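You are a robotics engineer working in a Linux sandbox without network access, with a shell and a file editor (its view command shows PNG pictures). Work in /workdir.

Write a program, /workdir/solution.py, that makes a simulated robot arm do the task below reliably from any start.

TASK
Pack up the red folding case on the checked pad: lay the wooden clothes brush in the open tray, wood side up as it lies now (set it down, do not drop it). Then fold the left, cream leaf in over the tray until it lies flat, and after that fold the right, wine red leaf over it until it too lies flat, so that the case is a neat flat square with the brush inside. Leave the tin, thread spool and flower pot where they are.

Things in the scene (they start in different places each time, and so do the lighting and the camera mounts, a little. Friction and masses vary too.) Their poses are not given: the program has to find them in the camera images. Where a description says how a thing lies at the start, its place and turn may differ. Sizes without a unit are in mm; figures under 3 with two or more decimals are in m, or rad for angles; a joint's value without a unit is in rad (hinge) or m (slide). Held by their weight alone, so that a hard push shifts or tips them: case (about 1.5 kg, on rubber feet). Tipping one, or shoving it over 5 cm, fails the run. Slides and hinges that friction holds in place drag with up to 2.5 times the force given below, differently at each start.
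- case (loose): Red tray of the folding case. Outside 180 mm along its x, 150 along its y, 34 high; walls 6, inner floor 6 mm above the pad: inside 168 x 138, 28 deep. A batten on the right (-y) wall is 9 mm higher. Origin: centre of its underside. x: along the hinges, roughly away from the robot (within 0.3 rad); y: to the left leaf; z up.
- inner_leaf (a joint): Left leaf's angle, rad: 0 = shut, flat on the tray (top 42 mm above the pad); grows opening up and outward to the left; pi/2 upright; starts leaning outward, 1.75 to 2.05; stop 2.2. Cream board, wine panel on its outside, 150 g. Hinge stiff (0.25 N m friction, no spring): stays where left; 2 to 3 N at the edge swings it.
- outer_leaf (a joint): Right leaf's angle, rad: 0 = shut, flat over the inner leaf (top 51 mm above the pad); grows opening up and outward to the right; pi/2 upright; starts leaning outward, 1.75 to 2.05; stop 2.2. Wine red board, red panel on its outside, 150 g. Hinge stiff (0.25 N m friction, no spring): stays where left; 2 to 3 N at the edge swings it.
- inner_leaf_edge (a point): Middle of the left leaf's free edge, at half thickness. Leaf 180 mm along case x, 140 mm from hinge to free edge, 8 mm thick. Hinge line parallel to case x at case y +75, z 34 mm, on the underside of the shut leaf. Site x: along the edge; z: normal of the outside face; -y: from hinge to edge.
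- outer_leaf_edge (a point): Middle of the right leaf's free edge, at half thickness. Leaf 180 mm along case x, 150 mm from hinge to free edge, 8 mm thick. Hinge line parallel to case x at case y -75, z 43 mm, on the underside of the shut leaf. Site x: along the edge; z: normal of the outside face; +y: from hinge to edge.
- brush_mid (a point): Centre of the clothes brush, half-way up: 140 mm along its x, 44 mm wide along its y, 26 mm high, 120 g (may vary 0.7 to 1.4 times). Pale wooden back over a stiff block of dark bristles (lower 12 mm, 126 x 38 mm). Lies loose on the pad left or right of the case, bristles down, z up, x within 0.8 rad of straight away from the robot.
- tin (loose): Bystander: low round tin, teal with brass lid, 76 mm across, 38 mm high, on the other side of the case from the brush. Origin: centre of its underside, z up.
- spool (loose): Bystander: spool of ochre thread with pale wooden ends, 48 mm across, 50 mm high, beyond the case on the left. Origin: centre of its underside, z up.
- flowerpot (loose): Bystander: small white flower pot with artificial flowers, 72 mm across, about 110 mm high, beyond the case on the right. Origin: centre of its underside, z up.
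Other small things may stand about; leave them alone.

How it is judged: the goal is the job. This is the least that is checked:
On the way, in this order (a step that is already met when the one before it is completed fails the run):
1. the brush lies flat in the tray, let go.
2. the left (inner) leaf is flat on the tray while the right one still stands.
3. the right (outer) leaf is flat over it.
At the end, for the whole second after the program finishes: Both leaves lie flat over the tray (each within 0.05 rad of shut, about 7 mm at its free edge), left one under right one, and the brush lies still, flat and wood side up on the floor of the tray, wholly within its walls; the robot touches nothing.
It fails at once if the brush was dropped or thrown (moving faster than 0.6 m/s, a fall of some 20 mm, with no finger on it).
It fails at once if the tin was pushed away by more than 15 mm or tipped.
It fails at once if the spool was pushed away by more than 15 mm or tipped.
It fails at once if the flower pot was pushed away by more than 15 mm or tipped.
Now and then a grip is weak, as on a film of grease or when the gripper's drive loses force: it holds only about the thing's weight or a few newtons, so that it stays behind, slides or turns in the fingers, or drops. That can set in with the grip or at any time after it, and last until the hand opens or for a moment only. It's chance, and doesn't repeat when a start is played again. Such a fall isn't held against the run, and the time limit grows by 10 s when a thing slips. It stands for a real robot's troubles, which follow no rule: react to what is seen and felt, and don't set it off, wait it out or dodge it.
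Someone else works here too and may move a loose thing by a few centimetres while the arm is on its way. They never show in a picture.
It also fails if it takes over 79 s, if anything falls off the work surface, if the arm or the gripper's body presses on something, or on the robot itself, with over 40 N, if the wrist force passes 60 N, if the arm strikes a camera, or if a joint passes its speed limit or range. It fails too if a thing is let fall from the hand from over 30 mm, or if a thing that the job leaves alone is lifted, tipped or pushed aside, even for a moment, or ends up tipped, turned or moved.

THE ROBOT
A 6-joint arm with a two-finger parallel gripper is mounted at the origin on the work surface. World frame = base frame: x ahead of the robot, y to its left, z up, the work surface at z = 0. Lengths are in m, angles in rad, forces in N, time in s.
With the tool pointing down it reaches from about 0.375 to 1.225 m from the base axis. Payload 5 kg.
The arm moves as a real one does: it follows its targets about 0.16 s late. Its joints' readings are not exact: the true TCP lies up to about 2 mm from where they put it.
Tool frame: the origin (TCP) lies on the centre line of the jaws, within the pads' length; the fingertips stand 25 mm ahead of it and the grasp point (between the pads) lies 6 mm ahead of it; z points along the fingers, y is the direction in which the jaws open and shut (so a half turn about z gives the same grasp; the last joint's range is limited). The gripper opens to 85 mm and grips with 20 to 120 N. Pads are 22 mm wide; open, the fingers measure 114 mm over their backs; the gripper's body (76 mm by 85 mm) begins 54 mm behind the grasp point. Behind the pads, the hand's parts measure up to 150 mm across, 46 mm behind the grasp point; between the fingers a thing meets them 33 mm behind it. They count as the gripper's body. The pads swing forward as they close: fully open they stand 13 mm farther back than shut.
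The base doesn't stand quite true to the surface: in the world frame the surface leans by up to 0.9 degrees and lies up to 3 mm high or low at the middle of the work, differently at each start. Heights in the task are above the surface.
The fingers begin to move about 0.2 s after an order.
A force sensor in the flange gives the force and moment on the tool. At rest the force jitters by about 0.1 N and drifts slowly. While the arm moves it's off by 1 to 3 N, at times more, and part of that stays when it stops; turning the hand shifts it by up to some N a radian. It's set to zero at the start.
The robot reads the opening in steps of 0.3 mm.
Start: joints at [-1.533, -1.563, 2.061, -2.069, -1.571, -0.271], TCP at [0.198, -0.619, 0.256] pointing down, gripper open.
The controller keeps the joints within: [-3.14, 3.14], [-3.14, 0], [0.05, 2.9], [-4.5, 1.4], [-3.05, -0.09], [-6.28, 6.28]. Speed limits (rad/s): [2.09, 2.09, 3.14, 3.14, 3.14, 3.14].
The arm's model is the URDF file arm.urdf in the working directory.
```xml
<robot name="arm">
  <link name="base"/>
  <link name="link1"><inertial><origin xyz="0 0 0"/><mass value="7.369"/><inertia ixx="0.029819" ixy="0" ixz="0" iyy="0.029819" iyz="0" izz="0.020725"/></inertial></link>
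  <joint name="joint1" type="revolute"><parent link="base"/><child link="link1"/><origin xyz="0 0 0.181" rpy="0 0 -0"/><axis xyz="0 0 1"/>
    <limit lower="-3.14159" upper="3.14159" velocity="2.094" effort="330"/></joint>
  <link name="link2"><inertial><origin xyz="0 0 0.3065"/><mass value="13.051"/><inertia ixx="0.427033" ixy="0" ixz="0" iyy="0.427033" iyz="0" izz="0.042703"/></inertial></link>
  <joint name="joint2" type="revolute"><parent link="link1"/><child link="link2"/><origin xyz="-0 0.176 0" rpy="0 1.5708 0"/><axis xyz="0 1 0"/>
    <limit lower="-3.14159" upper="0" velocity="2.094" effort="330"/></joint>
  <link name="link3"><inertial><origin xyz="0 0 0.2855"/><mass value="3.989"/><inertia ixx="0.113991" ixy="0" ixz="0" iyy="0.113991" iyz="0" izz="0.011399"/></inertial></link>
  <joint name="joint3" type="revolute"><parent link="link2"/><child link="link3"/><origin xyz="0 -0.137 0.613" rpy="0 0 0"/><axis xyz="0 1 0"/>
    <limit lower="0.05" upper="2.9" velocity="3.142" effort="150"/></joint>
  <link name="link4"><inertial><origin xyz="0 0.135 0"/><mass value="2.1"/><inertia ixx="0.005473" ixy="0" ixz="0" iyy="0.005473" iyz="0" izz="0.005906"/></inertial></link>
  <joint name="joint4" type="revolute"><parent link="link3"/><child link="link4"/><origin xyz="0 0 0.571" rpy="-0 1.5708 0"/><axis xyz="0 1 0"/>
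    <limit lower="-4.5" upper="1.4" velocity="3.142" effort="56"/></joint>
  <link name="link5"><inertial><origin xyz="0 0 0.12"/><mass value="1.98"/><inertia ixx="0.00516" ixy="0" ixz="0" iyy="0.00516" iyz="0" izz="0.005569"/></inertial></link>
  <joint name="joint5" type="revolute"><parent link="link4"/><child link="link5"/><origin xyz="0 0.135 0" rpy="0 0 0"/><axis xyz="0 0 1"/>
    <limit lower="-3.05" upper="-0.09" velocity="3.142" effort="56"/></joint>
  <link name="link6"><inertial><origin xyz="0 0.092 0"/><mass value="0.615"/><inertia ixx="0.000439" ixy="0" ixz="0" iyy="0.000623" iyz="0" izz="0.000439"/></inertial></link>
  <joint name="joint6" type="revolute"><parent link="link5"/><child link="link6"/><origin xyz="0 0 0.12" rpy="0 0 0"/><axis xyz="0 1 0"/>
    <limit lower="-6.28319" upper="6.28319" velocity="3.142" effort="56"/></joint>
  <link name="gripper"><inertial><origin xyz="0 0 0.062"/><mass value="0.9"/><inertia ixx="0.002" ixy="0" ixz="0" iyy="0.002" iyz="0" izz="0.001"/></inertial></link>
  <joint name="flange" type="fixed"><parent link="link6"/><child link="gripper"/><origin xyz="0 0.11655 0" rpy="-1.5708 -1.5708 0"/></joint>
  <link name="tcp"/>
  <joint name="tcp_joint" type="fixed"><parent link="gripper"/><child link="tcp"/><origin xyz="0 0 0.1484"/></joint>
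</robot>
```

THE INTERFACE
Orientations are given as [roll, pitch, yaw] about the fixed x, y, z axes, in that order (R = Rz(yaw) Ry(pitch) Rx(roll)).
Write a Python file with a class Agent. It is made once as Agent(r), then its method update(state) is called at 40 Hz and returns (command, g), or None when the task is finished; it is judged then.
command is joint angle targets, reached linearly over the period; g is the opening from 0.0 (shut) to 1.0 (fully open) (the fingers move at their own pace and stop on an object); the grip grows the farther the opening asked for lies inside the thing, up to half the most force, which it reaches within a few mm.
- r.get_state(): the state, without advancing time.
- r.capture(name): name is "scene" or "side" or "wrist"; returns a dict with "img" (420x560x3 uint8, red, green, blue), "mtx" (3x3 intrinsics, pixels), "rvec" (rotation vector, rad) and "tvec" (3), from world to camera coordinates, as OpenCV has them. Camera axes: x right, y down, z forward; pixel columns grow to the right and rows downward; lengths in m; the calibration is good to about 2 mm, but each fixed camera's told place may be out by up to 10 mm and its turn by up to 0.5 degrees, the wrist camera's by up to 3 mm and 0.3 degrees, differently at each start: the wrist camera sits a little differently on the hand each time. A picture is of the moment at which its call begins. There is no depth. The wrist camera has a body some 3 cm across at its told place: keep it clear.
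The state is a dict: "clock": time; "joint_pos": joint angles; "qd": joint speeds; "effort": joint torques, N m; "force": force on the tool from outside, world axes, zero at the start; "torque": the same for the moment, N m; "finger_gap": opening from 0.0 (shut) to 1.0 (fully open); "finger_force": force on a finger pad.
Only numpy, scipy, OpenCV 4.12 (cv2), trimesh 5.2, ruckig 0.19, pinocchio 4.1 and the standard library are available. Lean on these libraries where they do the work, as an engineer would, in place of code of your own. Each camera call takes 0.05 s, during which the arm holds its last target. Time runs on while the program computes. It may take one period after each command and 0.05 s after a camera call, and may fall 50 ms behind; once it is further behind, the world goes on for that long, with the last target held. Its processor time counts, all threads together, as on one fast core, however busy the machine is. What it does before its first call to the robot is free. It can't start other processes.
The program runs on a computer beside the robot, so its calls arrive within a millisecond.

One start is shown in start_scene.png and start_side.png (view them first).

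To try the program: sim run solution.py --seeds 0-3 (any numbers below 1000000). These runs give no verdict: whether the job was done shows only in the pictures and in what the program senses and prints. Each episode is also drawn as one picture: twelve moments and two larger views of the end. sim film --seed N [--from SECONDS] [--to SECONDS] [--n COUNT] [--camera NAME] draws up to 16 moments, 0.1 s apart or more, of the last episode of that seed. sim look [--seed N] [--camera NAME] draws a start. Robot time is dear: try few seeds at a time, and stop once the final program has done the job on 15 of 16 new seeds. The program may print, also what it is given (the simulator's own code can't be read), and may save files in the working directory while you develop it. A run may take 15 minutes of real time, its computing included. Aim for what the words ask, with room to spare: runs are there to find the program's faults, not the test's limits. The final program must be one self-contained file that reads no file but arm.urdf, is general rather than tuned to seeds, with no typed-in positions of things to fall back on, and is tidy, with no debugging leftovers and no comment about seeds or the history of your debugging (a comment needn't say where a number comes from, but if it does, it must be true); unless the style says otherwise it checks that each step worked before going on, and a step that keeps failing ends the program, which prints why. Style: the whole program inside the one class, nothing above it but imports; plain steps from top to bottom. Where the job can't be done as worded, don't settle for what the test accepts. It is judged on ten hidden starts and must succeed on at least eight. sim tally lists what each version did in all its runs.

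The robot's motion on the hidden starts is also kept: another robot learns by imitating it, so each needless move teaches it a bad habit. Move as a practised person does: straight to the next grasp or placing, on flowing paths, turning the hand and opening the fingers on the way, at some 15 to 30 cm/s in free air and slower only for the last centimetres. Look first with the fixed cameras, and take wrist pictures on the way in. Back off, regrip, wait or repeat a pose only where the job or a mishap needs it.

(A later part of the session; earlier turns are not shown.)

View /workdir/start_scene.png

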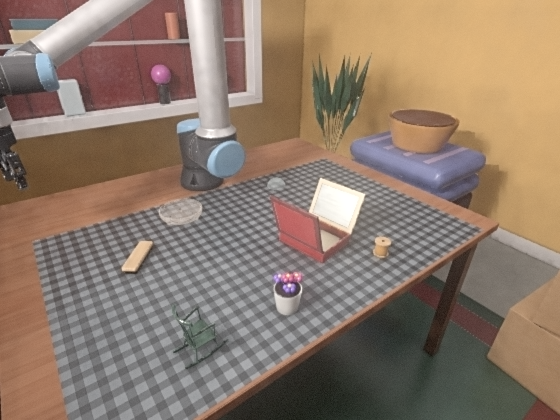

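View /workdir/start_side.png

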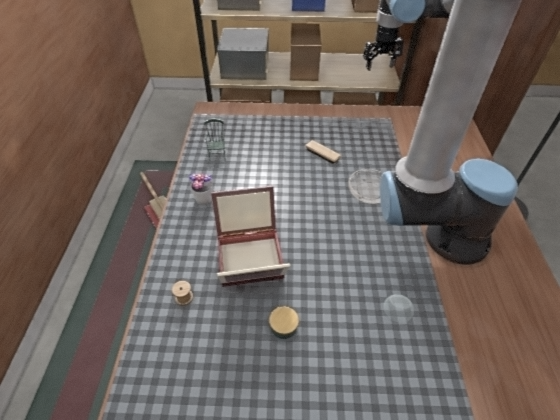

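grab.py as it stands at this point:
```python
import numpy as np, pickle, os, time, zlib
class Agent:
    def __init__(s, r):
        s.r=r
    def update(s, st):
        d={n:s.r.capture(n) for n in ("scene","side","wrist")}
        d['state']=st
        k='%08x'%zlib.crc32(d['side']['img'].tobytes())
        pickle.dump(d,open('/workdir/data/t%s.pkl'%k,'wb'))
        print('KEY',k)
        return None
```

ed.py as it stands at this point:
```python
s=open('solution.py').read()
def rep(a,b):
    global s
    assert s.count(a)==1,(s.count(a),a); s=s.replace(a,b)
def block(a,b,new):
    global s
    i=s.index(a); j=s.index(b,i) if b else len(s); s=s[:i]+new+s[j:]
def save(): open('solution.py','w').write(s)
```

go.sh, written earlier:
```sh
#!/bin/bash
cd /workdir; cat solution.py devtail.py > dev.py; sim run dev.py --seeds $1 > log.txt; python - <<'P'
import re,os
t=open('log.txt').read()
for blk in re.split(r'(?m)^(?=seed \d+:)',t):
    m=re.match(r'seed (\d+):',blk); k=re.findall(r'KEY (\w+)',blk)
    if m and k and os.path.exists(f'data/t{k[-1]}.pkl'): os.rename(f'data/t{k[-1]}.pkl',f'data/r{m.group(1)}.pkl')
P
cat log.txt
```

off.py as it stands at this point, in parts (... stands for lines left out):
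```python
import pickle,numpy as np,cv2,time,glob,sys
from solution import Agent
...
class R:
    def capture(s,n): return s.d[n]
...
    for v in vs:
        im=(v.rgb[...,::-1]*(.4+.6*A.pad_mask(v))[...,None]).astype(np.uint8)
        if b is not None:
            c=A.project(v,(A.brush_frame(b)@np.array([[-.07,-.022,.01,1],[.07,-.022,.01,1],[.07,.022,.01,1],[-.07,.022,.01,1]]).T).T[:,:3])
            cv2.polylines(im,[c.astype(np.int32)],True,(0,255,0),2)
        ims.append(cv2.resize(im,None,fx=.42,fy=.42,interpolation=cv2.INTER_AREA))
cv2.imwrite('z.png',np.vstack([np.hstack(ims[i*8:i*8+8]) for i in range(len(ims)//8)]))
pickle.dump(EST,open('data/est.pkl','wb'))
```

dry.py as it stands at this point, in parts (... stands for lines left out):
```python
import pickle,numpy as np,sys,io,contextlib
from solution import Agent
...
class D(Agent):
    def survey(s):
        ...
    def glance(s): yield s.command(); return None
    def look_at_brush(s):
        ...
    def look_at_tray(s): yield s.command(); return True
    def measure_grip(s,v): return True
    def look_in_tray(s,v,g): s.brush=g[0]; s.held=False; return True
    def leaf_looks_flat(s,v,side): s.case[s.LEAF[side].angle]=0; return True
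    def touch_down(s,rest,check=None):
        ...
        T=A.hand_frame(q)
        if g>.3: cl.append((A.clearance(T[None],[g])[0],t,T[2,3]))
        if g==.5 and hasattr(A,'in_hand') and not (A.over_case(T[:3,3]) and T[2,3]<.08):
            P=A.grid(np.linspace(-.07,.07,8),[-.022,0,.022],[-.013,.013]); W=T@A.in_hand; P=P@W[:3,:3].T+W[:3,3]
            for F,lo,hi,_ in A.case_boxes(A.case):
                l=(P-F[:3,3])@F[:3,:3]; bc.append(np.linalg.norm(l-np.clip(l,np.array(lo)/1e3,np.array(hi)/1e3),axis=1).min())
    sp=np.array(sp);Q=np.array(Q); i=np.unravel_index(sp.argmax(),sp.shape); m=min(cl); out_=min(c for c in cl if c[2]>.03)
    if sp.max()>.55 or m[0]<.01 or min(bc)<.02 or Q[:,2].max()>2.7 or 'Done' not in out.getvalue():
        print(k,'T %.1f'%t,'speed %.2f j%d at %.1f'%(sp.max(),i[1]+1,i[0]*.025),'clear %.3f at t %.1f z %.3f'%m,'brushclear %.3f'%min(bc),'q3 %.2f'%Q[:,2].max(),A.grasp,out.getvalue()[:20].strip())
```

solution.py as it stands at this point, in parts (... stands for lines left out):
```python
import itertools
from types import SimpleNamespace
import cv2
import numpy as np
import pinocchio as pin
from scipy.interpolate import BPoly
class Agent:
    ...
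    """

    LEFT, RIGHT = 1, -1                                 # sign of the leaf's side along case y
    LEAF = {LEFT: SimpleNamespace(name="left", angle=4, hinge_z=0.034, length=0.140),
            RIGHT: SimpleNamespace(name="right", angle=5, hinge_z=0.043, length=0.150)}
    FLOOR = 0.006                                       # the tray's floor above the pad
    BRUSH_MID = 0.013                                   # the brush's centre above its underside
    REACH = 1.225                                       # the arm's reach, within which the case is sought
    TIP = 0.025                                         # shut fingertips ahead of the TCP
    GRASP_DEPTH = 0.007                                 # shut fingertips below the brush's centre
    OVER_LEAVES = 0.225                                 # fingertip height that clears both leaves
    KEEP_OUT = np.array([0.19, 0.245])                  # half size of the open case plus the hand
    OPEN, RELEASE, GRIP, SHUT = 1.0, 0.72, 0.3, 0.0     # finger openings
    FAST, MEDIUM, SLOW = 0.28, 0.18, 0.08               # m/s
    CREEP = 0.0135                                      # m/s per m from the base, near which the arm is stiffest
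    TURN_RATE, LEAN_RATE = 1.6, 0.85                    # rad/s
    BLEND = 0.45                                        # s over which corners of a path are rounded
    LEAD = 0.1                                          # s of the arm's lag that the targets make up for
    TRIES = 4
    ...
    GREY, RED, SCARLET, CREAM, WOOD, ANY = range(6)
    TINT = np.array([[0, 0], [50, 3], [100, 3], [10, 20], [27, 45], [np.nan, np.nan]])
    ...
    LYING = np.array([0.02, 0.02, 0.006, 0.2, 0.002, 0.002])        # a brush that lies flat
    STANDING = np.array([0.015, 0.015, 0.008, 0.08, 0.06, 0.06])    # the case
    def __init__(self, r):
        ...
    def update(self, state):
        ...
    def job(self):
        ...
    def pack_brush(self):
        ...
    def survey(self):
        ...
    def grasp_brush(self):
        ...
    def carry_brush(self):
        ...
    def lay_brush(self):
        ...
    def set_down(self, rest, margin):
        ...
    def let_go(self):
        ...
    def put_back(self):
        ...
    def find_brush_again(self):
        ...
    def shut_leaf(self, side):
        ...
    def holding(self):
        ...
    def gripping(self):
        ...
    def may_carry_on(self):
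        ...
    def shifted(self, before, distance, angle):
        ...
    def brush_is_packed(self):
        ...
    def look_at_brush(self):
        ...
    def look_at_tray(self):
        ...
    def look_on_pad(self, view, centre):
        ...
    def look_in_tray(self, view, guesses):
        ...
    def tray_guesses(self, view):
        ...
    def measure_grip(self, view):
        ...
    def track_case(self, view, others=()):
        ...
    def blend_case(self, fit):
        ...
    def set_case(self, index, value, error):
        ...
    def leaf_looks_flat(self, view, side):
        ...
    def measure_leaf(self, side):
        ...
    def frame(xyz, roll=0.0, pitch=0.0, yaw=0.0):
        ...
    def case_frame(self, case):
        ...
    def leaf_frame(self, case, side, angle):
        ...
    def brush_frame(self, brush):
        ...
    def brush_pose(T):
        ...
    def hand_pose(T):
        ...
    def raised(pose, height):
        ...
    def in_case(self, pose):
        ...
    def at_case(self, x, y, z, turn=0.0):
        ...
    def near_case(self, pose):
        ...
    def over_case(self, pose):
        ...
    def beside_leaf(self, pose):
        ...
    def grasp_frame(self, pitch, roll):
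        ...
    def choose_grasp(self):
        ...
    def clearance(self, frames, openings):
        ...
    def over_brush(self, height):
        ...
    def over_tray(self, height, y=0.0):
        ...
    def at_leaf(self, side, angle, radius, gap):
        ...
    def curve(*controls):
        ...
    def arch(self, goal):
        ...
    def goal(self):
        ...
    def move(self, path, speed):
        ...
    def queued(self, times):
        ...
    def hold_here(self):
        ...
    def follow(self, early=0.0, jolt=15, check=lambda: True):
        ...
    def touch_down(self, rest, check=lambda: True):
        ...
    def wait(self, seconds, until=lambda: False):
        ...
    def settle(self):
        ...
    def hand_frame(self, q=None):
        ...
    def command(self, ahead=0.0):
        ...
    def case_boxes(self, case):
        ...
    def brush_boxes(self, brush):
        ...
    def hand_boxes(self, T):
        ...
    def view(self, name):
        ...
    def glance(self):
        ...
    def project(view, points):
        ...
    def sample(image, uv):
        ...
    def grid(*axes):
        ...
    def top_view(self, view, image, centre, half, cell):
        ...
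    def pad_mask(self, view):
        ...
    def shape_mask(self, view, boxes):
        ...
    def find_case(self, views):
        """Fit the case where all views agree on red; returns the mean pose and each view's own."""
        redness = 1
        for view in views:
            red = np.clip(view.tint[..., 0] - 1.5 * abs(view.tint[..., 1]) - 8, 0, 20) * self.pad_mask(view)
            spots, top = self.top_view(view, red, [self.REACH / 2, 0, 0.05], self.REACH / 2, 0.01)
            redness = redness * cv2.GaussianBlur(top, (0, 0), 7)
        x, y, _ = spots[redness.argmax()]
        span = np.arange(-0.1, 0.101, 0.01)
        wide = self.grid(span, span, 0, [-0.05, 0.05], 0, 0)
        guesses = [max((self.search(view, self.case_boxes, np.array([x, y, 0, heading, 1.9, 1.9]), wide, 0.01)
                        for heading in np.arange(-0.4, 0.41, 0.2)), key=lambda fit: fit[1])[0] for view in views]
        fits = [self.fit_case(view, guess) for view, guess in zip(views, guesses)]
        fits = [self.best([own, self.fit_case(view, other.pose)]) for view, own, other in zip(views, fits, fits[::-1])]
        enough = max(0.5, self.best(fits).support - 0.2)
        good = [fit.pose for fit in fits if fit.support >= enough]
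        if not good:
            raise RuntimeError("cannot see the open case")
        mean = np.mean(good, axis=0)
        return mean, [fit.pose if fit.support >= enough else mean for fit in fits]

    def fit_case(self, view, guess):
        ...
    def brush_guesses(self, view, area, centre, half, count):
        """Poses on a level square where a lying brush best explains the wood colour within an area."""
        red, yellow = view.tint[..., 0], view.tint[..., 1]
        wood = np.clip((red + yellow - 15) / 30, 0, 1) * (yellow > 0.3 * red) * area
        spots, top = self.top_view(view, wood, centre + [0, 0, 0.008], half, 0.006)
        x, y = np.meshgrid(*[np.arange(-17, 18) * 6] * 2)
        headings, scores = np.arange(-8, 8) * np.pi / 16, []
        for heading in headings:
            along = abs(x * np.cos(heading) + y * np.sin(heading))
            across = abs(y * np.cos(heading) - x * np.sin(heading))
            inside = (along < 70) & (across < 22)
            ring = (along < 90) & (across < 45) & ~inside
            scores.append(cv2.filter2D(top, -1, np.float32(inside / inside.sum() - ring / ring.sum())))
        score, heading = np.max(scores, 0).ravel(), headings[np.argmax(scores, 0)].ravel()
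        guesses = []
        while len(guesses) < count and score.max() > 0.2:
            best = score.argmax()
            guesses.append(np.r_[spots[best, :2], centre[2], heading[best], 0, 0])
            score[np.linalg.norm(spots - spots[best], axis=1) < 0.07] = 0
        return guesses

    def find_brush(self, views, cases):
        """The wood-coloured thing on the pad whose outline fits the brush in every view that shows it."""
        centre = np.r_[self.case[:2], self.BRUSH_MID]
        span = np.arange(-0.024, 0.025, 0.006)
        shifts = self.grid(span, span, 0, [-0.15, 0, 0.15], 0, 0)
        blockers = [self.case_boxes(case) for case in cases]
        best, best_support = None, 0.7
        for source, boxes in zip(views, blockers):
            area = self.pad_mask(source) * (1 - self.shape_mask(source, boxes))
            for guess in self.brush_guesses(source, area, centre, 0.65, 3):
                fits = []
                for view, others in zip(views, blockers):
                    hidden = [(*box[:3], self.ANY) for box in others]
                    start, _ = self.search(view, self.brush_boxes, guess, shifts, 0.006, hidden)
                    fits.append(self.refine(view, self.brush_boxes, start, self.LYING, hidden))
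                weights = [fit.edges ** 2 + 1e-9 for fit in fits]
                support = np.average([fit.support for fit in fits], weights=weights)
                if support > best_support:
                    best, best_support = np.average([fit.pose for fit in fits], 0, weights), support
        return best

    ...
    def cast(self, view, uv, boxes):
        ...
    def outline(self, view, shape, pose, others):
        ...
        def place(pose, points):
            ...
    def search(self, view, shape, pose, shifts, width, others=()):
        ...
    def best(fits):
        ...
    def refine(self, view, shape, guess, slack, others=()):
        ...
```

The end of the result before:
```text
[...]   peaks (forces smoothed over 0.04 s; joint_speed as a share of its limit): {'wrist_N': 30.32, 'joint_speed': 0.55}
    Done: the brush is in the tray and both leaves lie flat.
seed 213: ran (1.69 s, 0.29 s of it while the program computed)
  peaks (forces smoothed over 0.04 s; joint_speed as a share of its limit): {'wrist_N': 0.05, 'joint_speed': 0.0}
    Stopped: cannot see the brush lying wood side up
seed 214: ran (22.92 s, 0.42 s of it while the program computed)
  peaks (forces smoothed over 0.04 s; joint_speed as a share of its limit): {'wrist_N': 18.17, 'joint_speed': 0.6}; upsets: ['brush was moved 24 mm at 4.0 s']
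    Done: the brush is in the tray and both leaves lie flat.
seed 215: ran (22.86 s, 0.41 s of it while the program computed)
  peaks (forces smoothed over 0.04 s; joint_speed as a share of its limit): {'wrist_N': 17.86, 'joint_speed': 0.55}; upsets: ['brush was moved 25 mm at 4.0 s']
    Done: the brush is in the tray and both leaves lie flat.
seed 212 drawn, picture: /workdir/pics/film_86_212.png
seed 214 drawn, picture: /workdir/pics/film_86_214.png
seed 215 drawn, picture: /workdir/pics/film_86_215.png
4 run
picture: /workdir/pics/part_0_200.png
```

```bash
cd /workdir; sim run grab.py --seeds 213 > log.txt; mv data/t$(grep -o 'KEY .*' log.txt | cut -c5-).pkl data/b213.pkl; cat > t7.py <<'E'
import pickle,numpy as np,cv2,sys
from solution import Agent
np.set_printoptions(precision=3,suppress=True,linewidth=200)
class R:
    def capture(s,n): return s.d[n]
class D(Agent):
    def refine(s,v,shape,*a):
        f=super().refine(v,shape,*a); print(shape.__name__,round(v.focal),f.pose,round(f.support,2),f.edges); return f
r=R();A=D(r); r.d=pickle.load(open(sys.argv[1],'rb')); A.state=r.d['state']
vs=[A.view(n) for n in ('scene','side')]; A.case,cs=A.find_case(vs); print(A.find_brush(vs,cs))
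cv2.imwrite('z.png',np.vstack([np.hstack([r.d[n]['img'][...,::-1],(v.rgb[...,::-1]*(.4+.6*A.pad_mask(v)*(1-A.shape_mask(v,A.case_boxes(c))))[...,None]).clip(0,255).astype(np.uint8),cv2.cvtColor(np.clip(v.tint.sum(2)*3+50,0,255).astype(np.uint8),cv2.COLOR_GRAY2BGR)]) for n,v,c in zip(('scene','side'),vs,cs)]))
E
python t7.py data/b213.pkl
```

View /workdir/z.png

View /workdir/pics/part_0_200.png

```text
case_boxes 342 [ 0.539  0.122 -0.003 -0.079  1.853  2.001] 0.92 202
case_boxes 393 [ 0.519  0.124  0.003 -0.069  1.859  2.049] 0.88 331
case_boxes 342 [ 0.541  0.12  -0.001 -0.085  1.842  2.002] 0.91 203
case_boxes 393 [ 0.519  0.123  0.001 -0.068  1.858  2.062] 0.87 331
brush_boxes 342 [ 0.788  0.19   0.014 -0.964 -0.     0.   ] 0.76 153
brush_boxes 393 [ 0.773  0.186  0.013 -1.055 -0.     0.   ] 0.51 142
brush_boxes 342 [ 0.579  0.302  0.011 -0.975 -0.     0.   ] 1.0 118
brush_boxes 393 [ 0.567  0.287  0.014 -0.987  0.    -0.   ] 0.54 168
brush_boxes 342 [ 0.129  0.091  0.014 -1.259  0.    -0.   ] 0.67 123
brush_boxes 393 [ 0.095  0.061  0.014 -1.093 -0.    -0.   ] 0.13 142
brush_boxes 342 [ 0.087 -0.526  0.013 -1.431 -0.    -0.   ] 0.0 135
brush_boxes 393 [ 0.067 -0.502  0.013 -1.59   0.    -0.   ] 0.48 155
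brush_boxes 342 [ 0.123 -0.473  0.008  1.516 -0.     0.   ] 0.42 136
brush_boxes 393 [ 0.067 -0.467  0.012  1.541 -0.     0.   ] 0.59 155
brush_boxes 342 [ 0.111  0.345  0.007  1.098 -0.     0.   ] 0.15 152
brush_boxes 393 [ 0.072  0.369  0.013  1.57  -0.    -0.   ] 0.33 134
None
```

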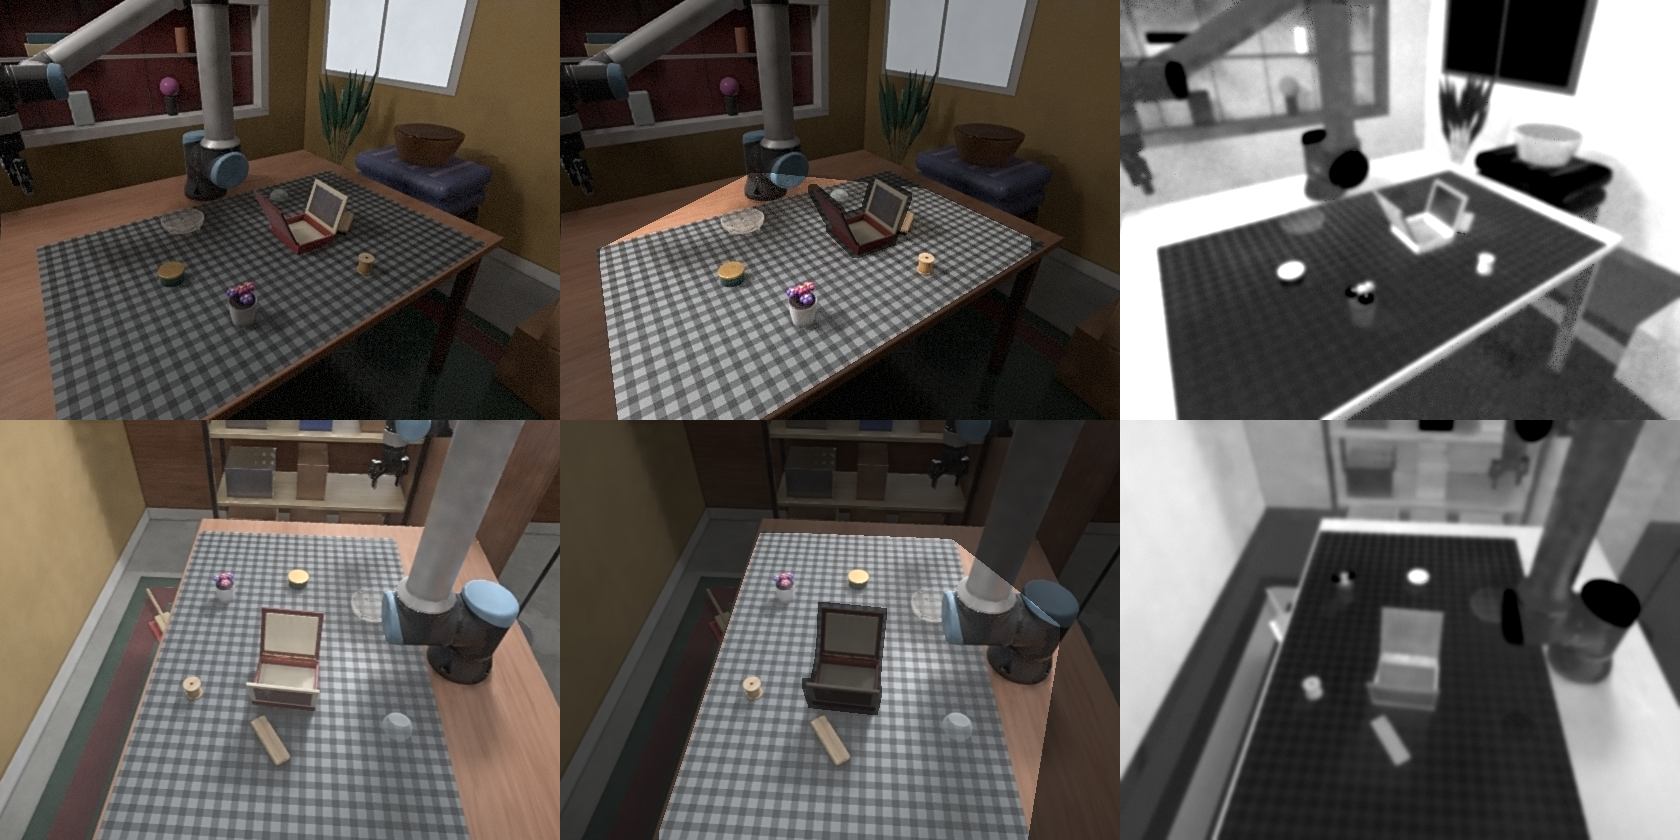

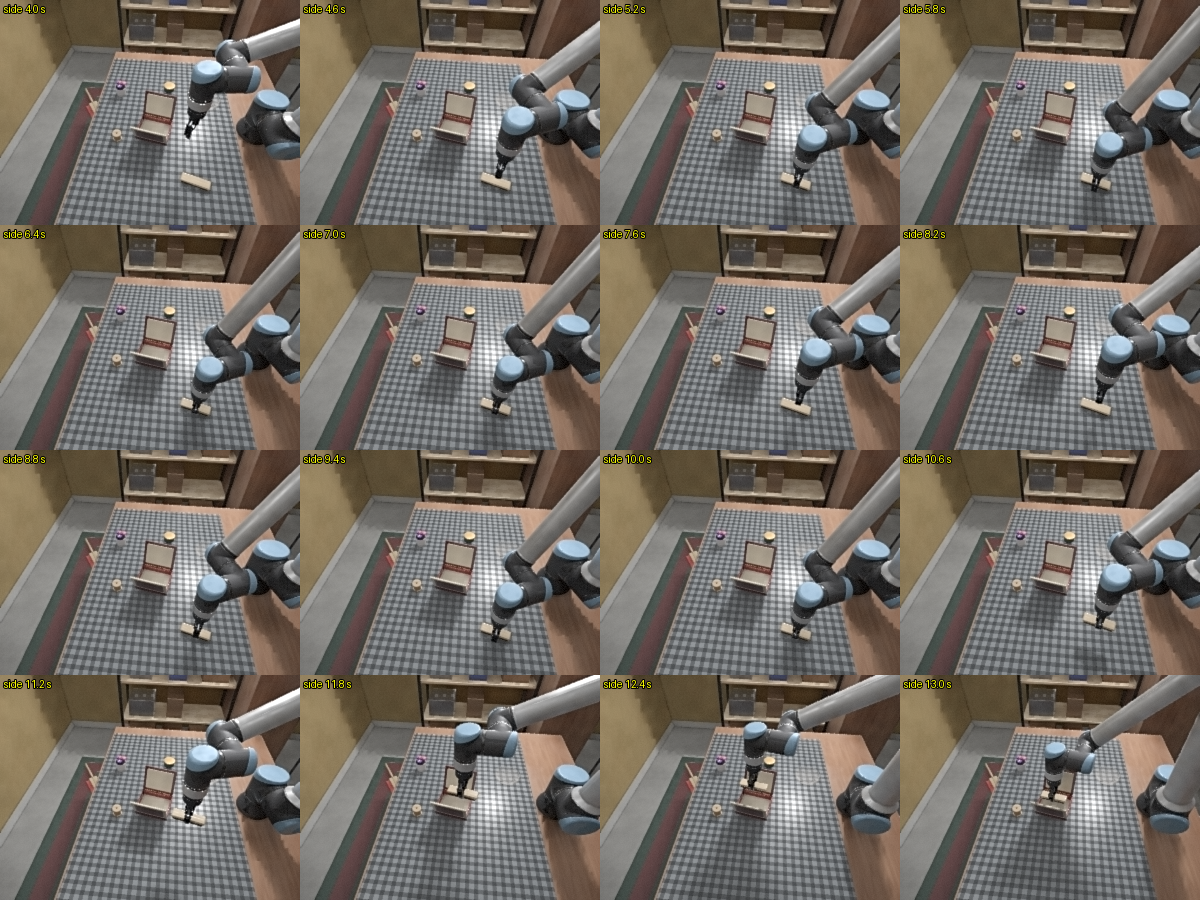

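```bash
cd /workdir; python - <<'E'
from ed import *
rep("    REACH = 1.225                                       # the arm's reach, within which the case is sought\n","    NEAREST, REACH = 0.3, 1.225                         # distances from the base between which things are sought\n")
rep("        guesses = []\n","        score[np.linalg.norm(spots[:, :2], axis=1) < self.NEAREST] = 0\n        guesses = []\n")
block("        blockers = [self.case_boxes","                    fits.append(self.refine(view, self.brush_boxes, start","""        best, best_support = None, 0.7
        for source, source_case in zip(views, cases):
            area = self.pad_mask(source) * (1 - self.shape_mask(source, self.case_boxes(source_case)))
            for guess in self.brush_guesses(source, area, centre, 0.65, 4):
                fits = []
                for view, case in zip(views, cases):
                    hidden = [(*box[:3], self.ANY) for box in self.case_boxes(case)]
                    offset = (case - source_case) * [1, 1, 0, 0, 0, 0]      # how the two cameras disagree
                    start, _ = self.search(view, self.brush_boxes, guess + offset, shifts, 0.006, hidden)
""")
rep("np.clip((red + yellow - 15) / 30, 0, 1)","np.clip((red + yellow - 14) / 24, 0, 1)")
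save()
E
sim run grab.py --seeds 300-347 > log.txt; python - <<'E'
import re,os
t=open('log.txt').read()
for s,k in re.findall(r'seed (\d+):.*?KEY (\w+)',t,re.S): os.rename(f'data/t{k}.pkl',f'data/b{s}.pkl')
E
cat > t8.py <<'E'
import pickle,numpy as np,cv2,glob,time
from solution import Agent
np.set_printoptions(precision=3,suppress=True,linewidth=200)
class R:
    def capture(s,n): return s.d[n]
class D(Agent):
    def refine(s,v,shape,*a):
        f=super().refine(v,shape,*a); s.F[shape.__name__].append(f); return f
r=R();A=D(r); ims=[]; EST=[]; lo=[]
for p in sorted(glob.glob('data/[ab]*.pkl')):
    r.d=pickle.load(open(p,'rb')); A.state=r.d['state']; A.F=dict(case_boxes=[],brush_boxes=[]); t=time.process_time()
    vs=[A.view(n) for n in ('scene','side')]; A.case,cs=A.find_case(vs); b=A.find_brush(vs,cs); t=time.process_time()-t
    F=A.F['brush_boxes']; C=[(np.average([f.support for f in F[i:i+2]],weights=[f.edges**2+1e-9 for f in F[i:i+2]]),max(F[i:i+2],key=lambda f:f.edges).pose) for i in range(0,len(F),2)]
    if b is None: print(p,'NONE'); continue
    best=max(c[0] for c in C); other=max([c[0] for c in C if np.linalg.norm(c[1][:2]-b[:2])>.06]+[0]); EST.append((A.case,b)); lo.append((best,other))
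    cf=A.F['case_boxes']; sup=[max(cf[0].support,cf[2].support),max(cf[1].support,cf[3].support)]
    if best<.93 or other>.75 or min(sup)<.7 or abs(cs[0]-cs[1])[3:].max()>.13: print(p,'best %.2f other %.2f'%(best,other),'case',np.round(sup,2),cs[0]-cs[1],'%.2f s'%t)
    if 'b' in p[4:6]:
        for v in vs:
            im=v.rgb[...,::-1].clip(0,255).astype(np.uint8).copy()
            c=A.project(v,(A.brush_frame(b)@np.array([[-.08,-.03,.01,1],[.08,-.03,.01,1],[.08,.03,.01,1],[-.08,.03,.01,1]]).T).T[:,:3])
            cv2.polylines(im,[c.astype(np.int32)],True,(0,255,0),2); ims.append(cv2.resize(im[100:400,90:460],None,fx=.5,fy=.5,interpolation=cv2.INTER_AREA))
print(len(lo),'min best',min(l[0] for l in lo),'max other',max(l[1] for l in lo),'min margin',min(l[0]-l[1] for l in lo))
while len(ims)%10: ims.append(ims[0]*0)
cv2.imwrite('z.png',np.vstack([np.hstack(ims[i:i+10]) for i in range(0,len(ims),10)])); pickle.dump(EST,open('data/est.pkl','wb'))
E
OMP_NUM_THREADS=1 python t8.py
```

View /workdir/z.png

```text
data/a00.pkl best 0.99 other 0.67 case [0.92 0.82] [-0.009  0.003  0.01  -0.018 -0.186  0.047] 0.86 s
data/a02.pkl best 1.00 other 0.66 case [0.9  0.92] [-0.016 -0.009  0.004  0.017 -0.169  0.009] 0.76 s
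data/a09.pkl best 0.99 other 0.64 case [0.85 0.82] [-0.011 -0.011  0.009 -0.026  0.133  0.019] 0.61 s
data/a10.pkl best 1.00 other 0.60 case [0.98 0.68] [0. 0. 0. 0. 0. 0.] 0.83 s
data/a15.pkl best 1.00 other 0.67 case [0.93 0.85] [ 0.011 -0.014  0.005 -0.023 -0.187  0.005] 0.53 s
data/a16.pkl best 1.00 other 0.67 case [0.9  0.86] [-0.001  0.013 -0.002 -0.043 -0.216 -0.021] 0.51 s
data/a38.pkl best 1.00 other 0.61 case [0.9  0.85] [-0.005 -0.012 -0.002  0.012 -0.173 -0.022] 0.81 s
data/a43.pkl best 0.99 other 0.62 case [0.93 0.88] [-0.009  0.017  0.004  0.048 -0.227  0.03 ] 0.67 s
data/a45.pkl best 1.00 other 0.67 case [0.92 0.86] [-0.015 -0.006  0.007 -0.022  0.137 -0.009] 0.80 s
data/b305.pkl best 1.00 other 0.65 case [0.84 0.91] [-0.009  0.029  0.003  0.039  0.135 -0.009] 0.72 s
data/b323.pkl best 1.00 other 0.63 case [0.83 0.69] [-0.01   0.004 -0.001 -0.021  0.137 -0.063] 0.66 s
data/b325.pkl best 0.99 other 0.62 case [0.9  0.72] [0.003 0.014 0.001 0.014 0.133 0.012] 0.67 s
data/b333.pkl best 0.99 other 0.68 case [0.92 0.85] [-0.    -0.004 -0.001  0.021 -0.131  0.05 ] 0.67 s
data/b347.pkl best 0.97 other 0.61 case [0.91 0.89] [ 0.007 -0.006  0.004  0.016 -0.211 -0.053] 0.75 s
97 min best 0.9350477492776958 max other 0.7129999999999977 min margin 0.26237938432827657
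```

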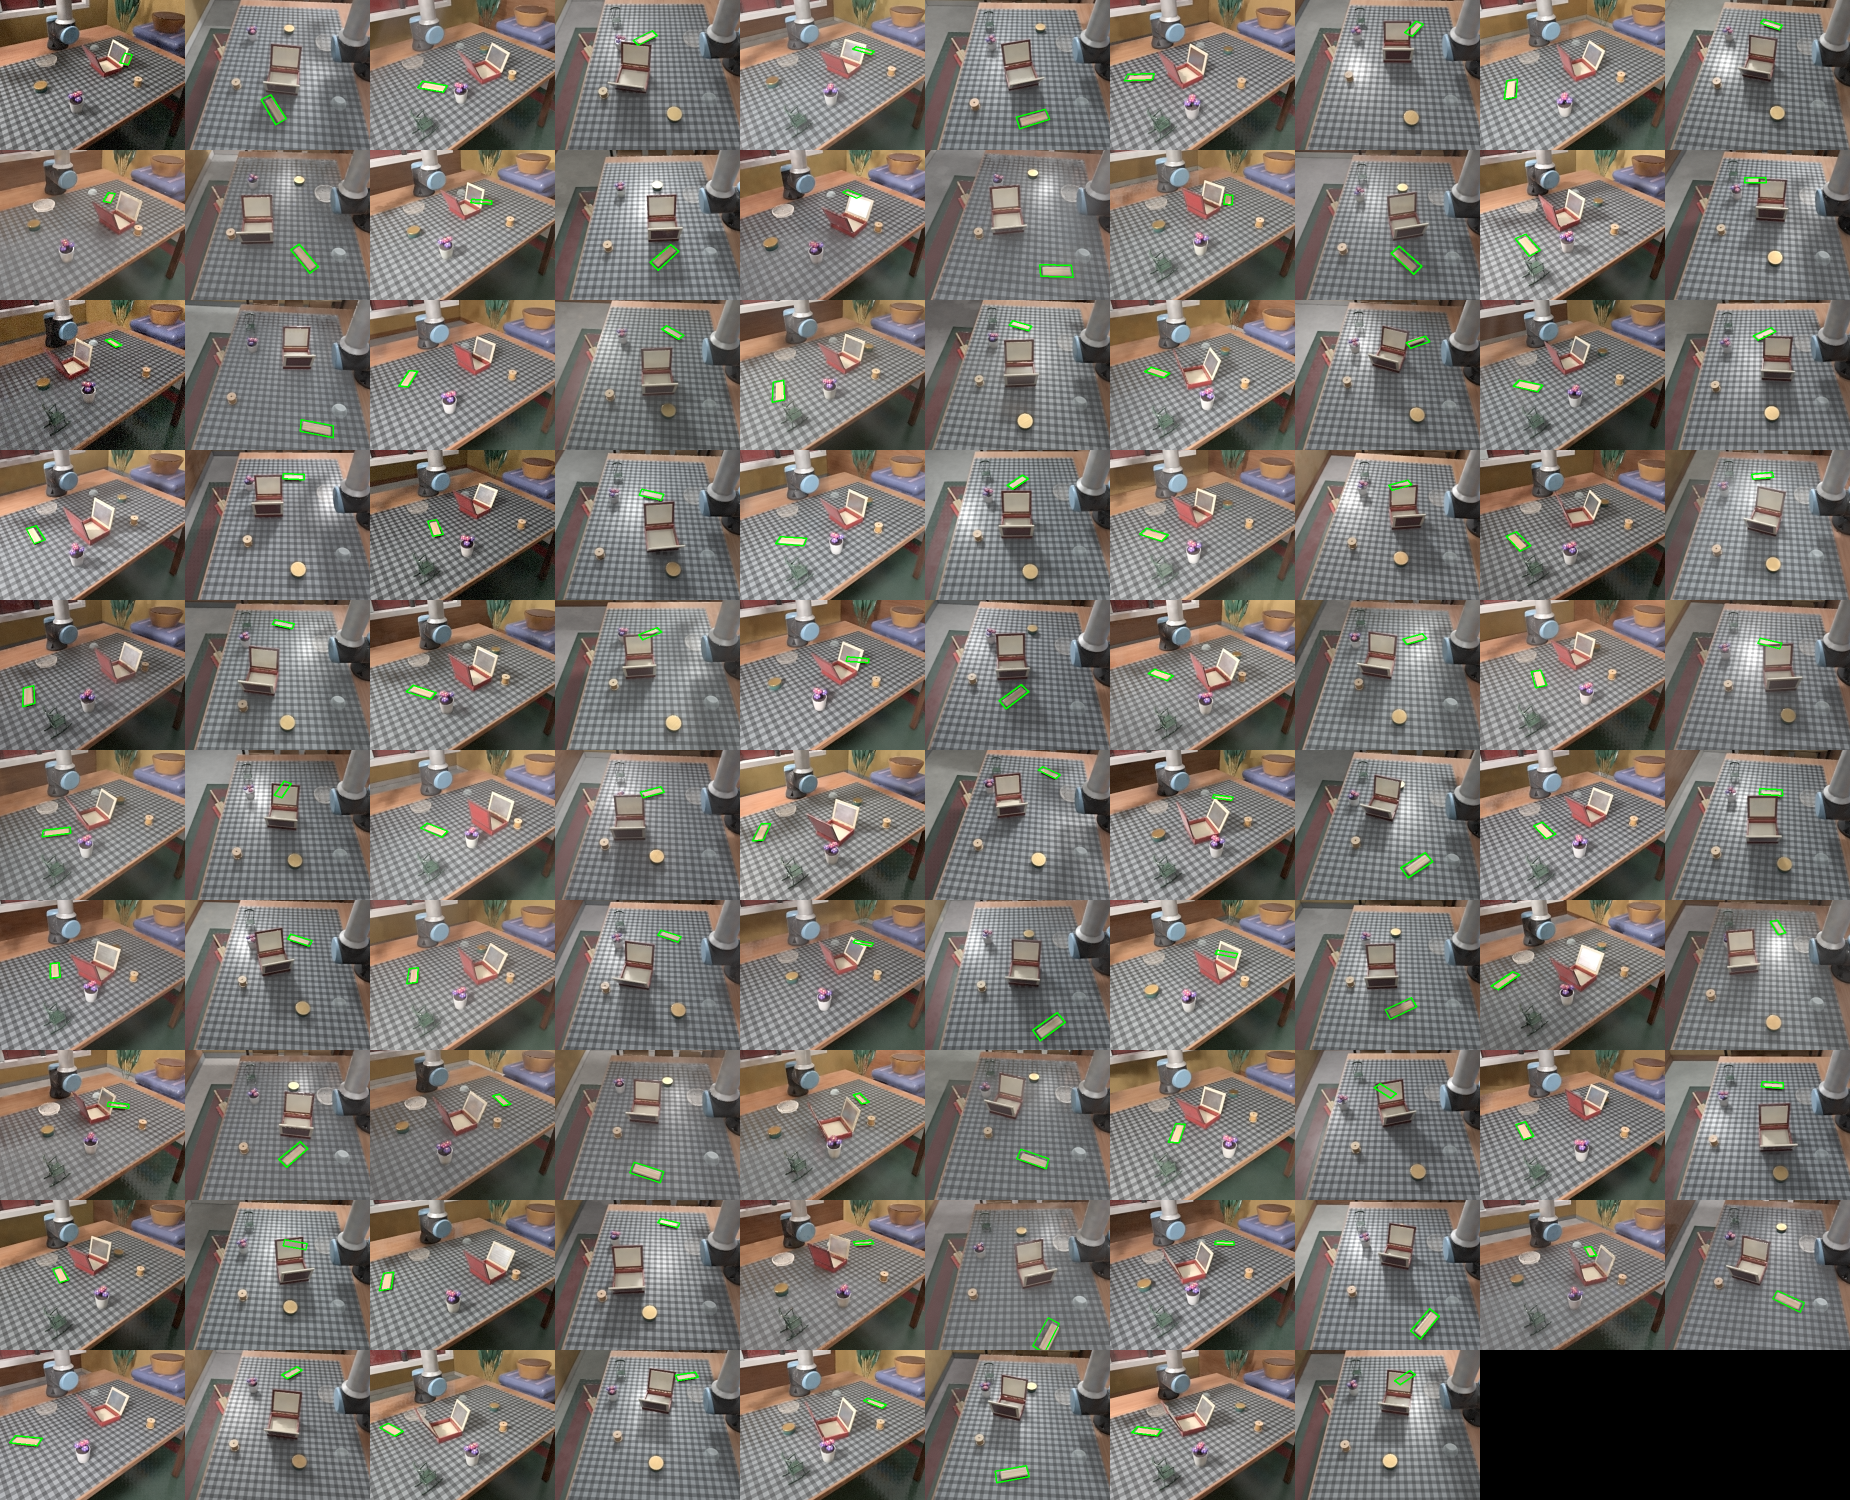

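```bash
cd /workdir; python - <<'E'
from ed import *
rep("        mean = np.mean(good, axis=0)\n","        mean = np.mean(good, axis=0)\n        mean[4:] = good[0][4], good[-1][5]      # the scene camera faces the left leaf, the side camera the right\n")
rep("best, best_support = None, 0.7","best, best_support = None, 0.76")
save()
E
OMP_NUM_THREADS=1 python t8.py | tail -1; sed -i 's/sp.max()>.55/sp.max()>.65/' dry.py; python dry.py 0; echo moved; python dry.py 3; awk 'length>120' solution.py; sim run solution.py --seeds 213,400-402 | grep -v printed
```

```text
97 min best 0.9350477492776958 max other 0.7129999999999977 min margin 0.26237938432827657
48 T 19.9 speed 0.67 j4 at 10.7 clear 0.018 at t 10.0 z 0.017 brushclear 0.033 q3 2.66 [-0.45  0.    1.  ] Done: the brush is i
moved
20 T 17.5 speed 0.58 j6 at 8.8 clear 0.001 at t 3.3 z 0.017 brushclear 0.032 q3 2.52 [0.45 0.2  0.8 ] Done: the brush is i
21 T 20.6 speed 0.53 j6 at 11.5 clear 0.000 at t 4.9 z 0.080 brushclear 0.036 q3 2.73 [-0.3   -0.133  1.   ] Done: the brush is i
48 T 20.2 speed 0.66 j4 at 11.0 clear 0.019 at t 5.9 z 0.016 brushclear 0.006 q3 2.66 [-0.45  -0.133  1.   ] Done: the brush is i
56 T 19.7 speed 0.52 j6 at 8.0 clear 0.015 at t 10.0 z 0.013 brushclear 0.045 q3 2.72 [-0.3  0.   1. ] Done: the brush is i
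seed 213: ran (23.76 s, 0.43 s of it while the program computed)
  peaks (forces smoothed over 0.04 s; joint_speed as a share of its limit): {'wrist_N': 21.5, 'joint_speed': 0.64}
    Done: the brush is in the tray and both leaves lie flat.
seed 400: ran (23.0 s, 0.35 s of it while the program computed)
  peaks (forces smoothed over 0.04 s; joint_speed as a share of its limit): {'wrist_N': 23.5, 'joint_speed': 0.55}
    Done: the brush is in the tray and both leaves lie flat.
seed 401: ran (21.22 s, 0.37 s of it while the program computed)
  peaks (forces smoothed over 0.04 s; joint_speed as a share of its limit): {'wrist_N': 29.22, 'joint_speed': 0.55}; upsets: ['brush was moved 19 mm at 2.6 s']
    Done: the brush is in the tray and both leaves lie flat.
seed 402: ran (20.51 s, 0.56 s of it while the program computed)
  peaks (forces smoothed over 0.04 s; joint_speed as a share of its limit): {'wrist_N': 21.19, 'joint_speed': 0.53}; upsets: ['brush was moved 20 mm at 2.2 s']
    Done: the brush is in the tray and both leaves lie flat.
seed 213 drawn, picture: /workdir/pics/film_139_213.png
seed 400 drawn, picture: /workdir/pics/film_139_400.png
seed 401 drawn, picture: /workdir/pics/film_139_401.png
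seed 402 drawn, picture: /workdir/pics/film_139_402.png
4 run
```

```bash
cd /workdir; for s in 403-406 407-410 411-415; do sim run solution.py --seeds $s | grep -v "printed\|drawn"; done; python - <<'E'
import cv2,glob,numpy as np
ims=[]
for s in range(400,416):
    f=glob.glob(f'pics/film_*_{s}.png')
    im=cv2.imread(f[0]) if f else np.zeros((1125,1200,3),np.uint8)
    t=cv2.resize(im[800:1080,700:1100],(400,280)); cv2.putText(t,str(s),(5,20),0,.6,(0,255,0),2); ims.append(t)
cv2.imwrite('z.png',np.vstack([np.hstack(ims[i:i+4]) for i in range(0,16,4)]))
E
```

View /workdir/z.png

```text
seed 403: ran (20.52 s, 0.37 s of it while the program computed)
  peaks (forces smoothed over 0.04 s; joint_speed as a share of its limit): {'wrist_N': 24.3, 'joint_speed': 0.55}; upsets: ['brush was moved 28 mm at 2.4 s']
    Done: the brush is in the tray and both leaves lie flat.
seed 404: ran (20.03 s, 0.36 s of it while the program computed)
  peaks (forces smoothed over 0.04 s; joint_speed as a share of its limit): {'wrist_N': 22.55, 'joint_speed': 0.56}; upsets: ['brush was moved 27 mm at 1.5 s']
    Done: the brush is in the tray and both leaves lie flat.
seed 405: ran (22.92 s, 0.37 s of it while the program computed)
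  peaks (forces smoothed over 0.04 s; joint_speed as a share of its limit): {'wrist_N': 19.45, 'joint_speed': 0.55}
    Done: the brush is in the tray and both leaves lie flat.
seed 406: ran (23.66 s, 0.33 s of it while the program computed)
  peaks (forces smoothed over 0.04 s; joint_speed as a share of its limit): {'wrist_N': 20.33, 'joint_speed': 0.54}
    Done: the brush is in the tray and both leaves lie flat.
4 run
seed 407: ran (19.97 s, 0.37 s of it while the program computed)
  peaks (forces smoothed over 0.04 s; joint_speed as a share of its limit): {'wrist_N': 25.95, 'joint_speed': 0.55}
    Done: the brush is in the tray and both leaves lie flat.
seed 408: ran (24.54 s, 0.47 s of it while the program computed)
  peaks (forces smoothed over 0.04 s; joint_speed as a share of its limit): {'wrist_N': 27.75, 'joint_speed': 0.55}; upsets: ['brush was moved 26 mm at 4.2 s']
    Done: the brush is in the tray and both leaves lie flat.
seed 409: ran (22.64 s, 0.39 s of it while the program computed)
  peaks (forces smoothed over 0.04 s; joint_speed as a share of its limit): {'wrist_N': 24.35, 'joint_speed': 0.55}
    Done: the brush is in the tray and both leaves lie flat.
seed 410: ran (20.88 s, 0.41 s of it while the program computed)
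  peaks (forces smoothed over 0.04 s; joint_speed as a share of its limit): {'wrist_N': 26.46, 'joint_speed': 0.55}
    Done: the brush is in the tray and both leaves lie flat.
4 run
seed 411: ran (30.09 s, 0.42 s of it while the program computed)
  peaks (forces smoothed over 0.04 s; joint_speed as a share of its limit): {'wrist_N': 27.53, 'joint_speed': 0.55}; upsets: ['brush was moved 29 mm at 1.8 s']
    The grip is failing.
    Done: the brush is in the tray and both leaves lie flat.
seed 412: ran (20.78 s, 0.41 s of it while the program computed)
  peaks (forces smoothed over 0.04 s; joint_speed as a share of its limit): {'wrist_N': 22.42, 'joint_speed': 0.55}
    Done: the brush is in the tray and both leaves lie flat.
seed 413: ran (23.72 s, 0.32 s of it while the program computed)
  peaks (forces smoothed over 0.04 s; joint_speed as a share of its limit): {'wrist_N': 24.24, 'joint_speed': 0.55}; upsets: ['brush was moved 29 mm at 4.4 s']
    Done: the brush is in the tray and both leaves lie flat.
seed 414: ran (20.87 s, 0.62 s of it while the program computed)
  peaks (forces smoothed over 0.04 s; joint_speed as a share of its limit): {'wrist_N': 24.2, 'joint_speed': 0.55}
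    Done: the brush is in the tray and both leaves lie flat.
seed 415: ran (22.76 s, 0.33 s of it while the program computed)
  peaks (forces smoothed over 0.04 s; joint_speed as a share of its limit): {'wrist_N': 25.56, 'joint_speed': 0.55}
    Done: the brush is in the tray and both leaves lie flat.
5 run
```

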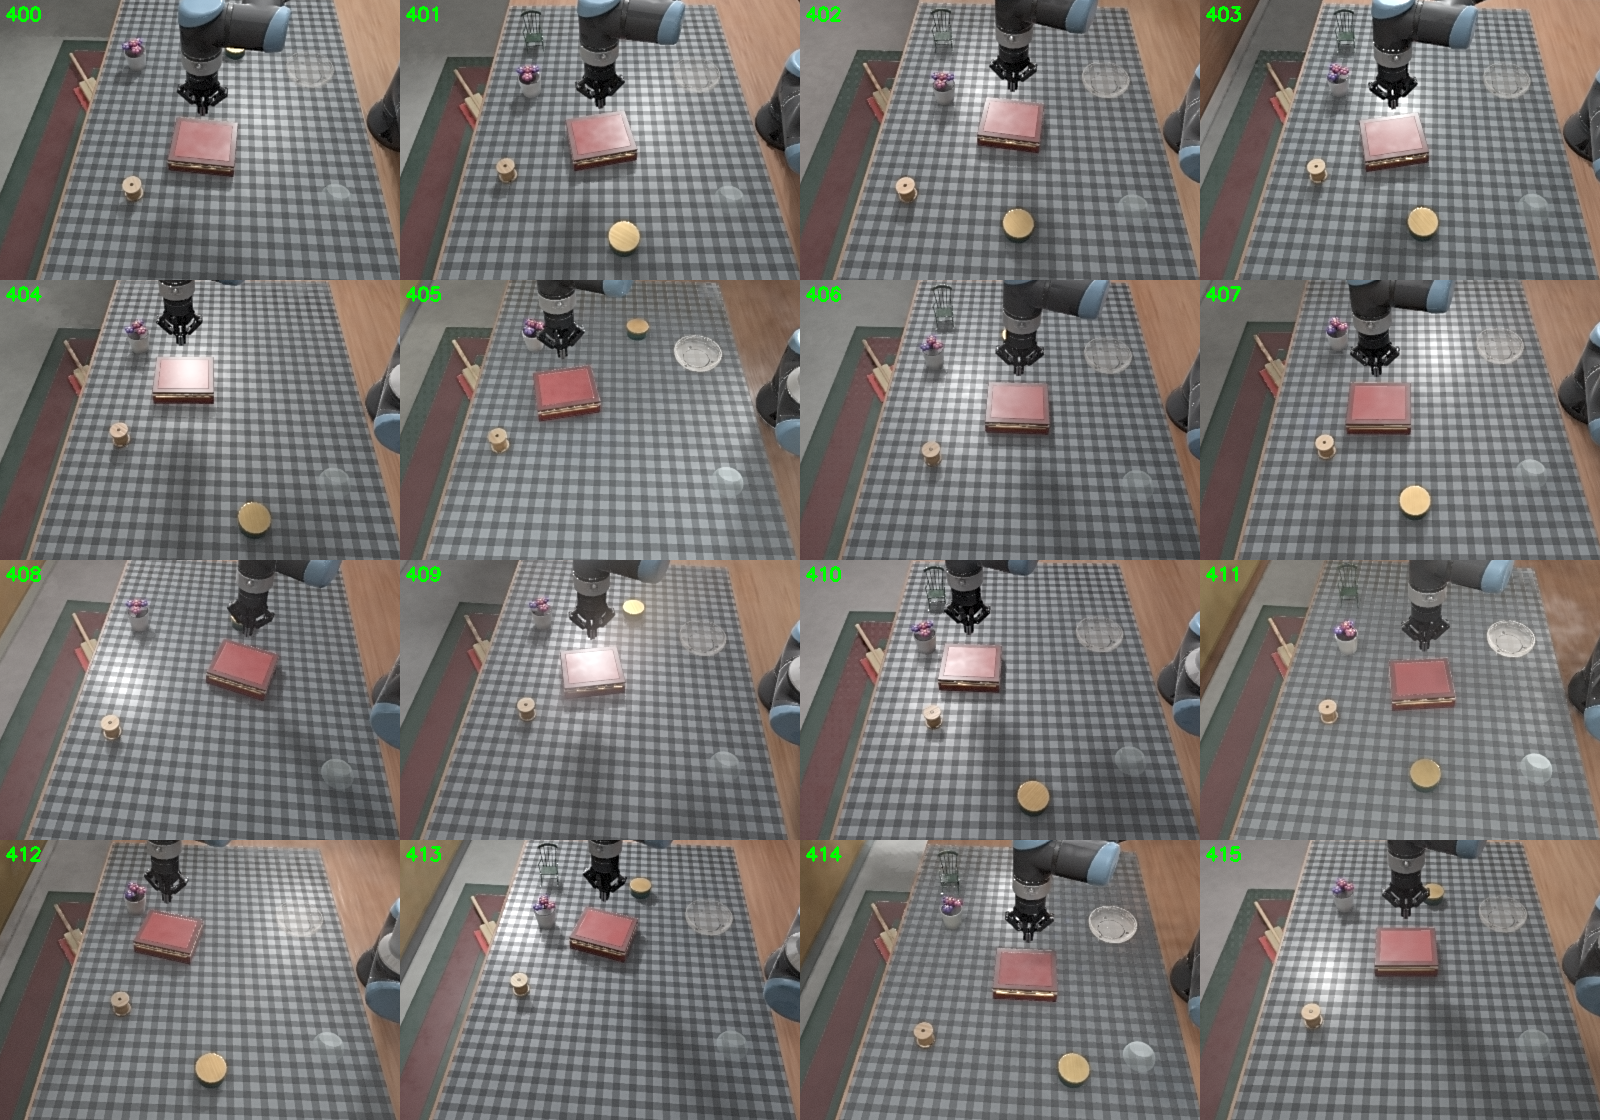

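```bash
cd /workdir; sim film --seed 411 --from 3.5 --to 18.5 --n 16; sim tally | tail -25; mkdir -p dev && mv t[0-9].py vis.py zoom.py chroma.py grab.py probe.py off.py ana.py show.py plot.py dry.py ed.py dev.py devtail.py go.sh log*.txt z.png r*.png m_*.png data dev/; rm -rf __pycache__; ls; grep -n "seed\|DBG\|TODO" solution.py; wc -l solution.py
```

```text
picture: /workdir/pics/part_1_411.png
versions 1-1: 2 runs
version 2, grab.py: 95 runs, on seeds 2-47,213,300-347; peak wrist force 0 N, highest fall 0 mm, largest shift of a thing to be left alone 0 mm
version 3, probe.py: 1 runs, on seeds 2; peak wrist force 3 N, highest fall 0 mm, largest shift of a thing to be left alone 0 mm
version 4, dev.py: 1 runs, on seeds 1; peak wrist force 64 N, highest fall 0 mm, largest shift of a thing to be left alone 0 mm
version 5, dev.py: 1 runs, on seeds 1; peak wrist force 24 N, highest fall 0 mm, largest shift of a thing to be left alone 0 mm
version 6, dev.py: 4 runs, on seeds 3,20-22; peak wrist force 56 N, highest fall 37 mm, largest shift of a thing to be left alone 0 mm
version 7, dev.py: 4 runs, on seeds 0,4,20,22; peak wrist force 29 N, highest fall 0 mm, largest shift of a thing to be left alone 0 mm
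version 8, dev.py: 4 runs, on seeds 5-8; peak wrist force 32 N, highest fall 0 mm, largest shift of a thing to be left alone 0 mm
version 9, dev.py: 2 runs, on seeds 9,11; peak wrist force 27 N, highest fall 4 mm, largest shift of a thing to be left alone 0 mm
version 10, solution.py: 4 runs, on seeds 100-103; peak wrist force 42 N, highest fall 2 mm, largest shift of a thing to be left alone 0 mm
version 11, dev.py: 1 runs, on seeds 102; peak wrist force 40 N, highest fall 0 mm, largest shift of a thing to be left alone 0 mm
version 12, solution.py: 16 runs, on seeds 200-215; peak wrist force 32 N, highest fall 0 mm, largest shift of a thing to be left alone 0 mm
version 13, solution.py as it stands: 17 runs, on seeds 213,400-415; peak wrist force 29 N, highest fall 0 mm, largest shift of a thing to be left alone 0 mm
arm.urdf
dev
pics
solution.py
start_scene.png
start_side.png
834 solution.py
```

View /workdir/pics/part_1_411.png

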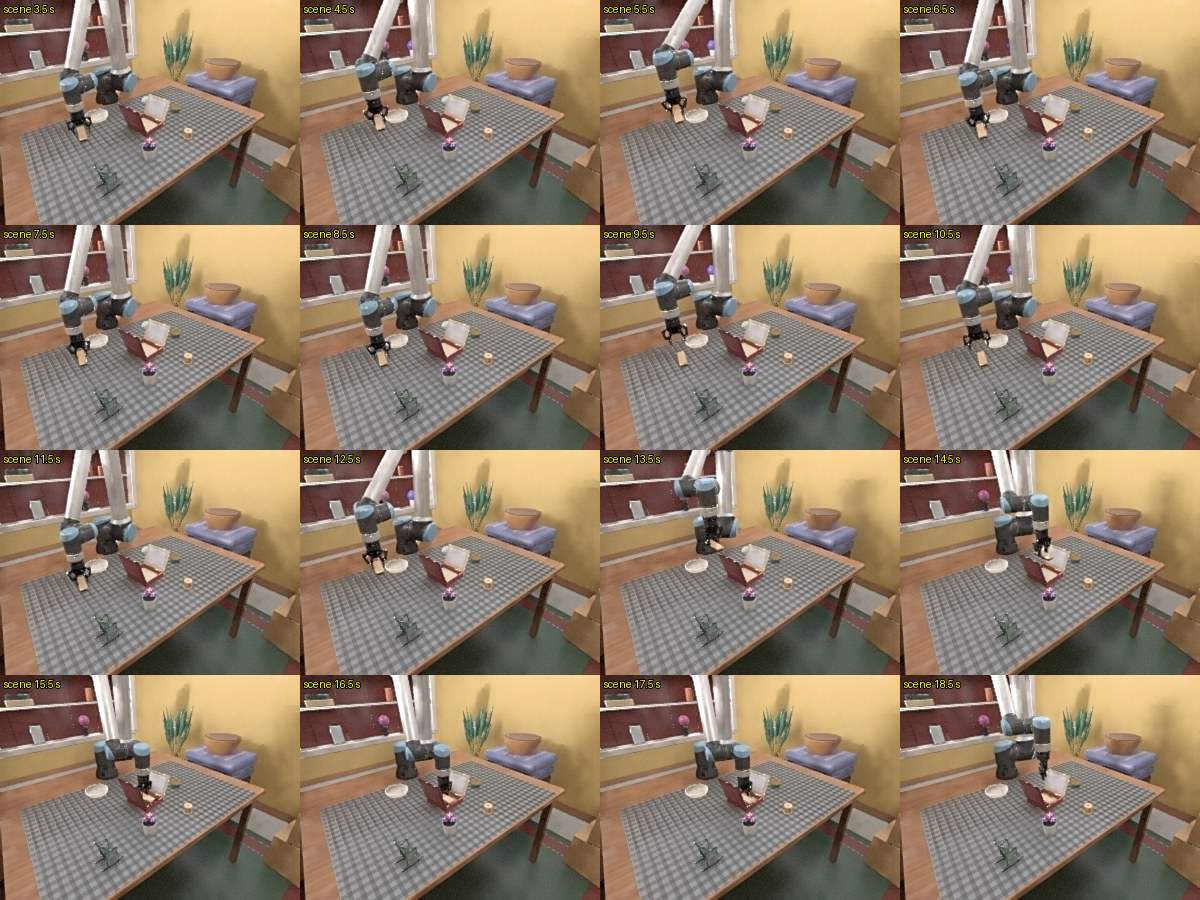

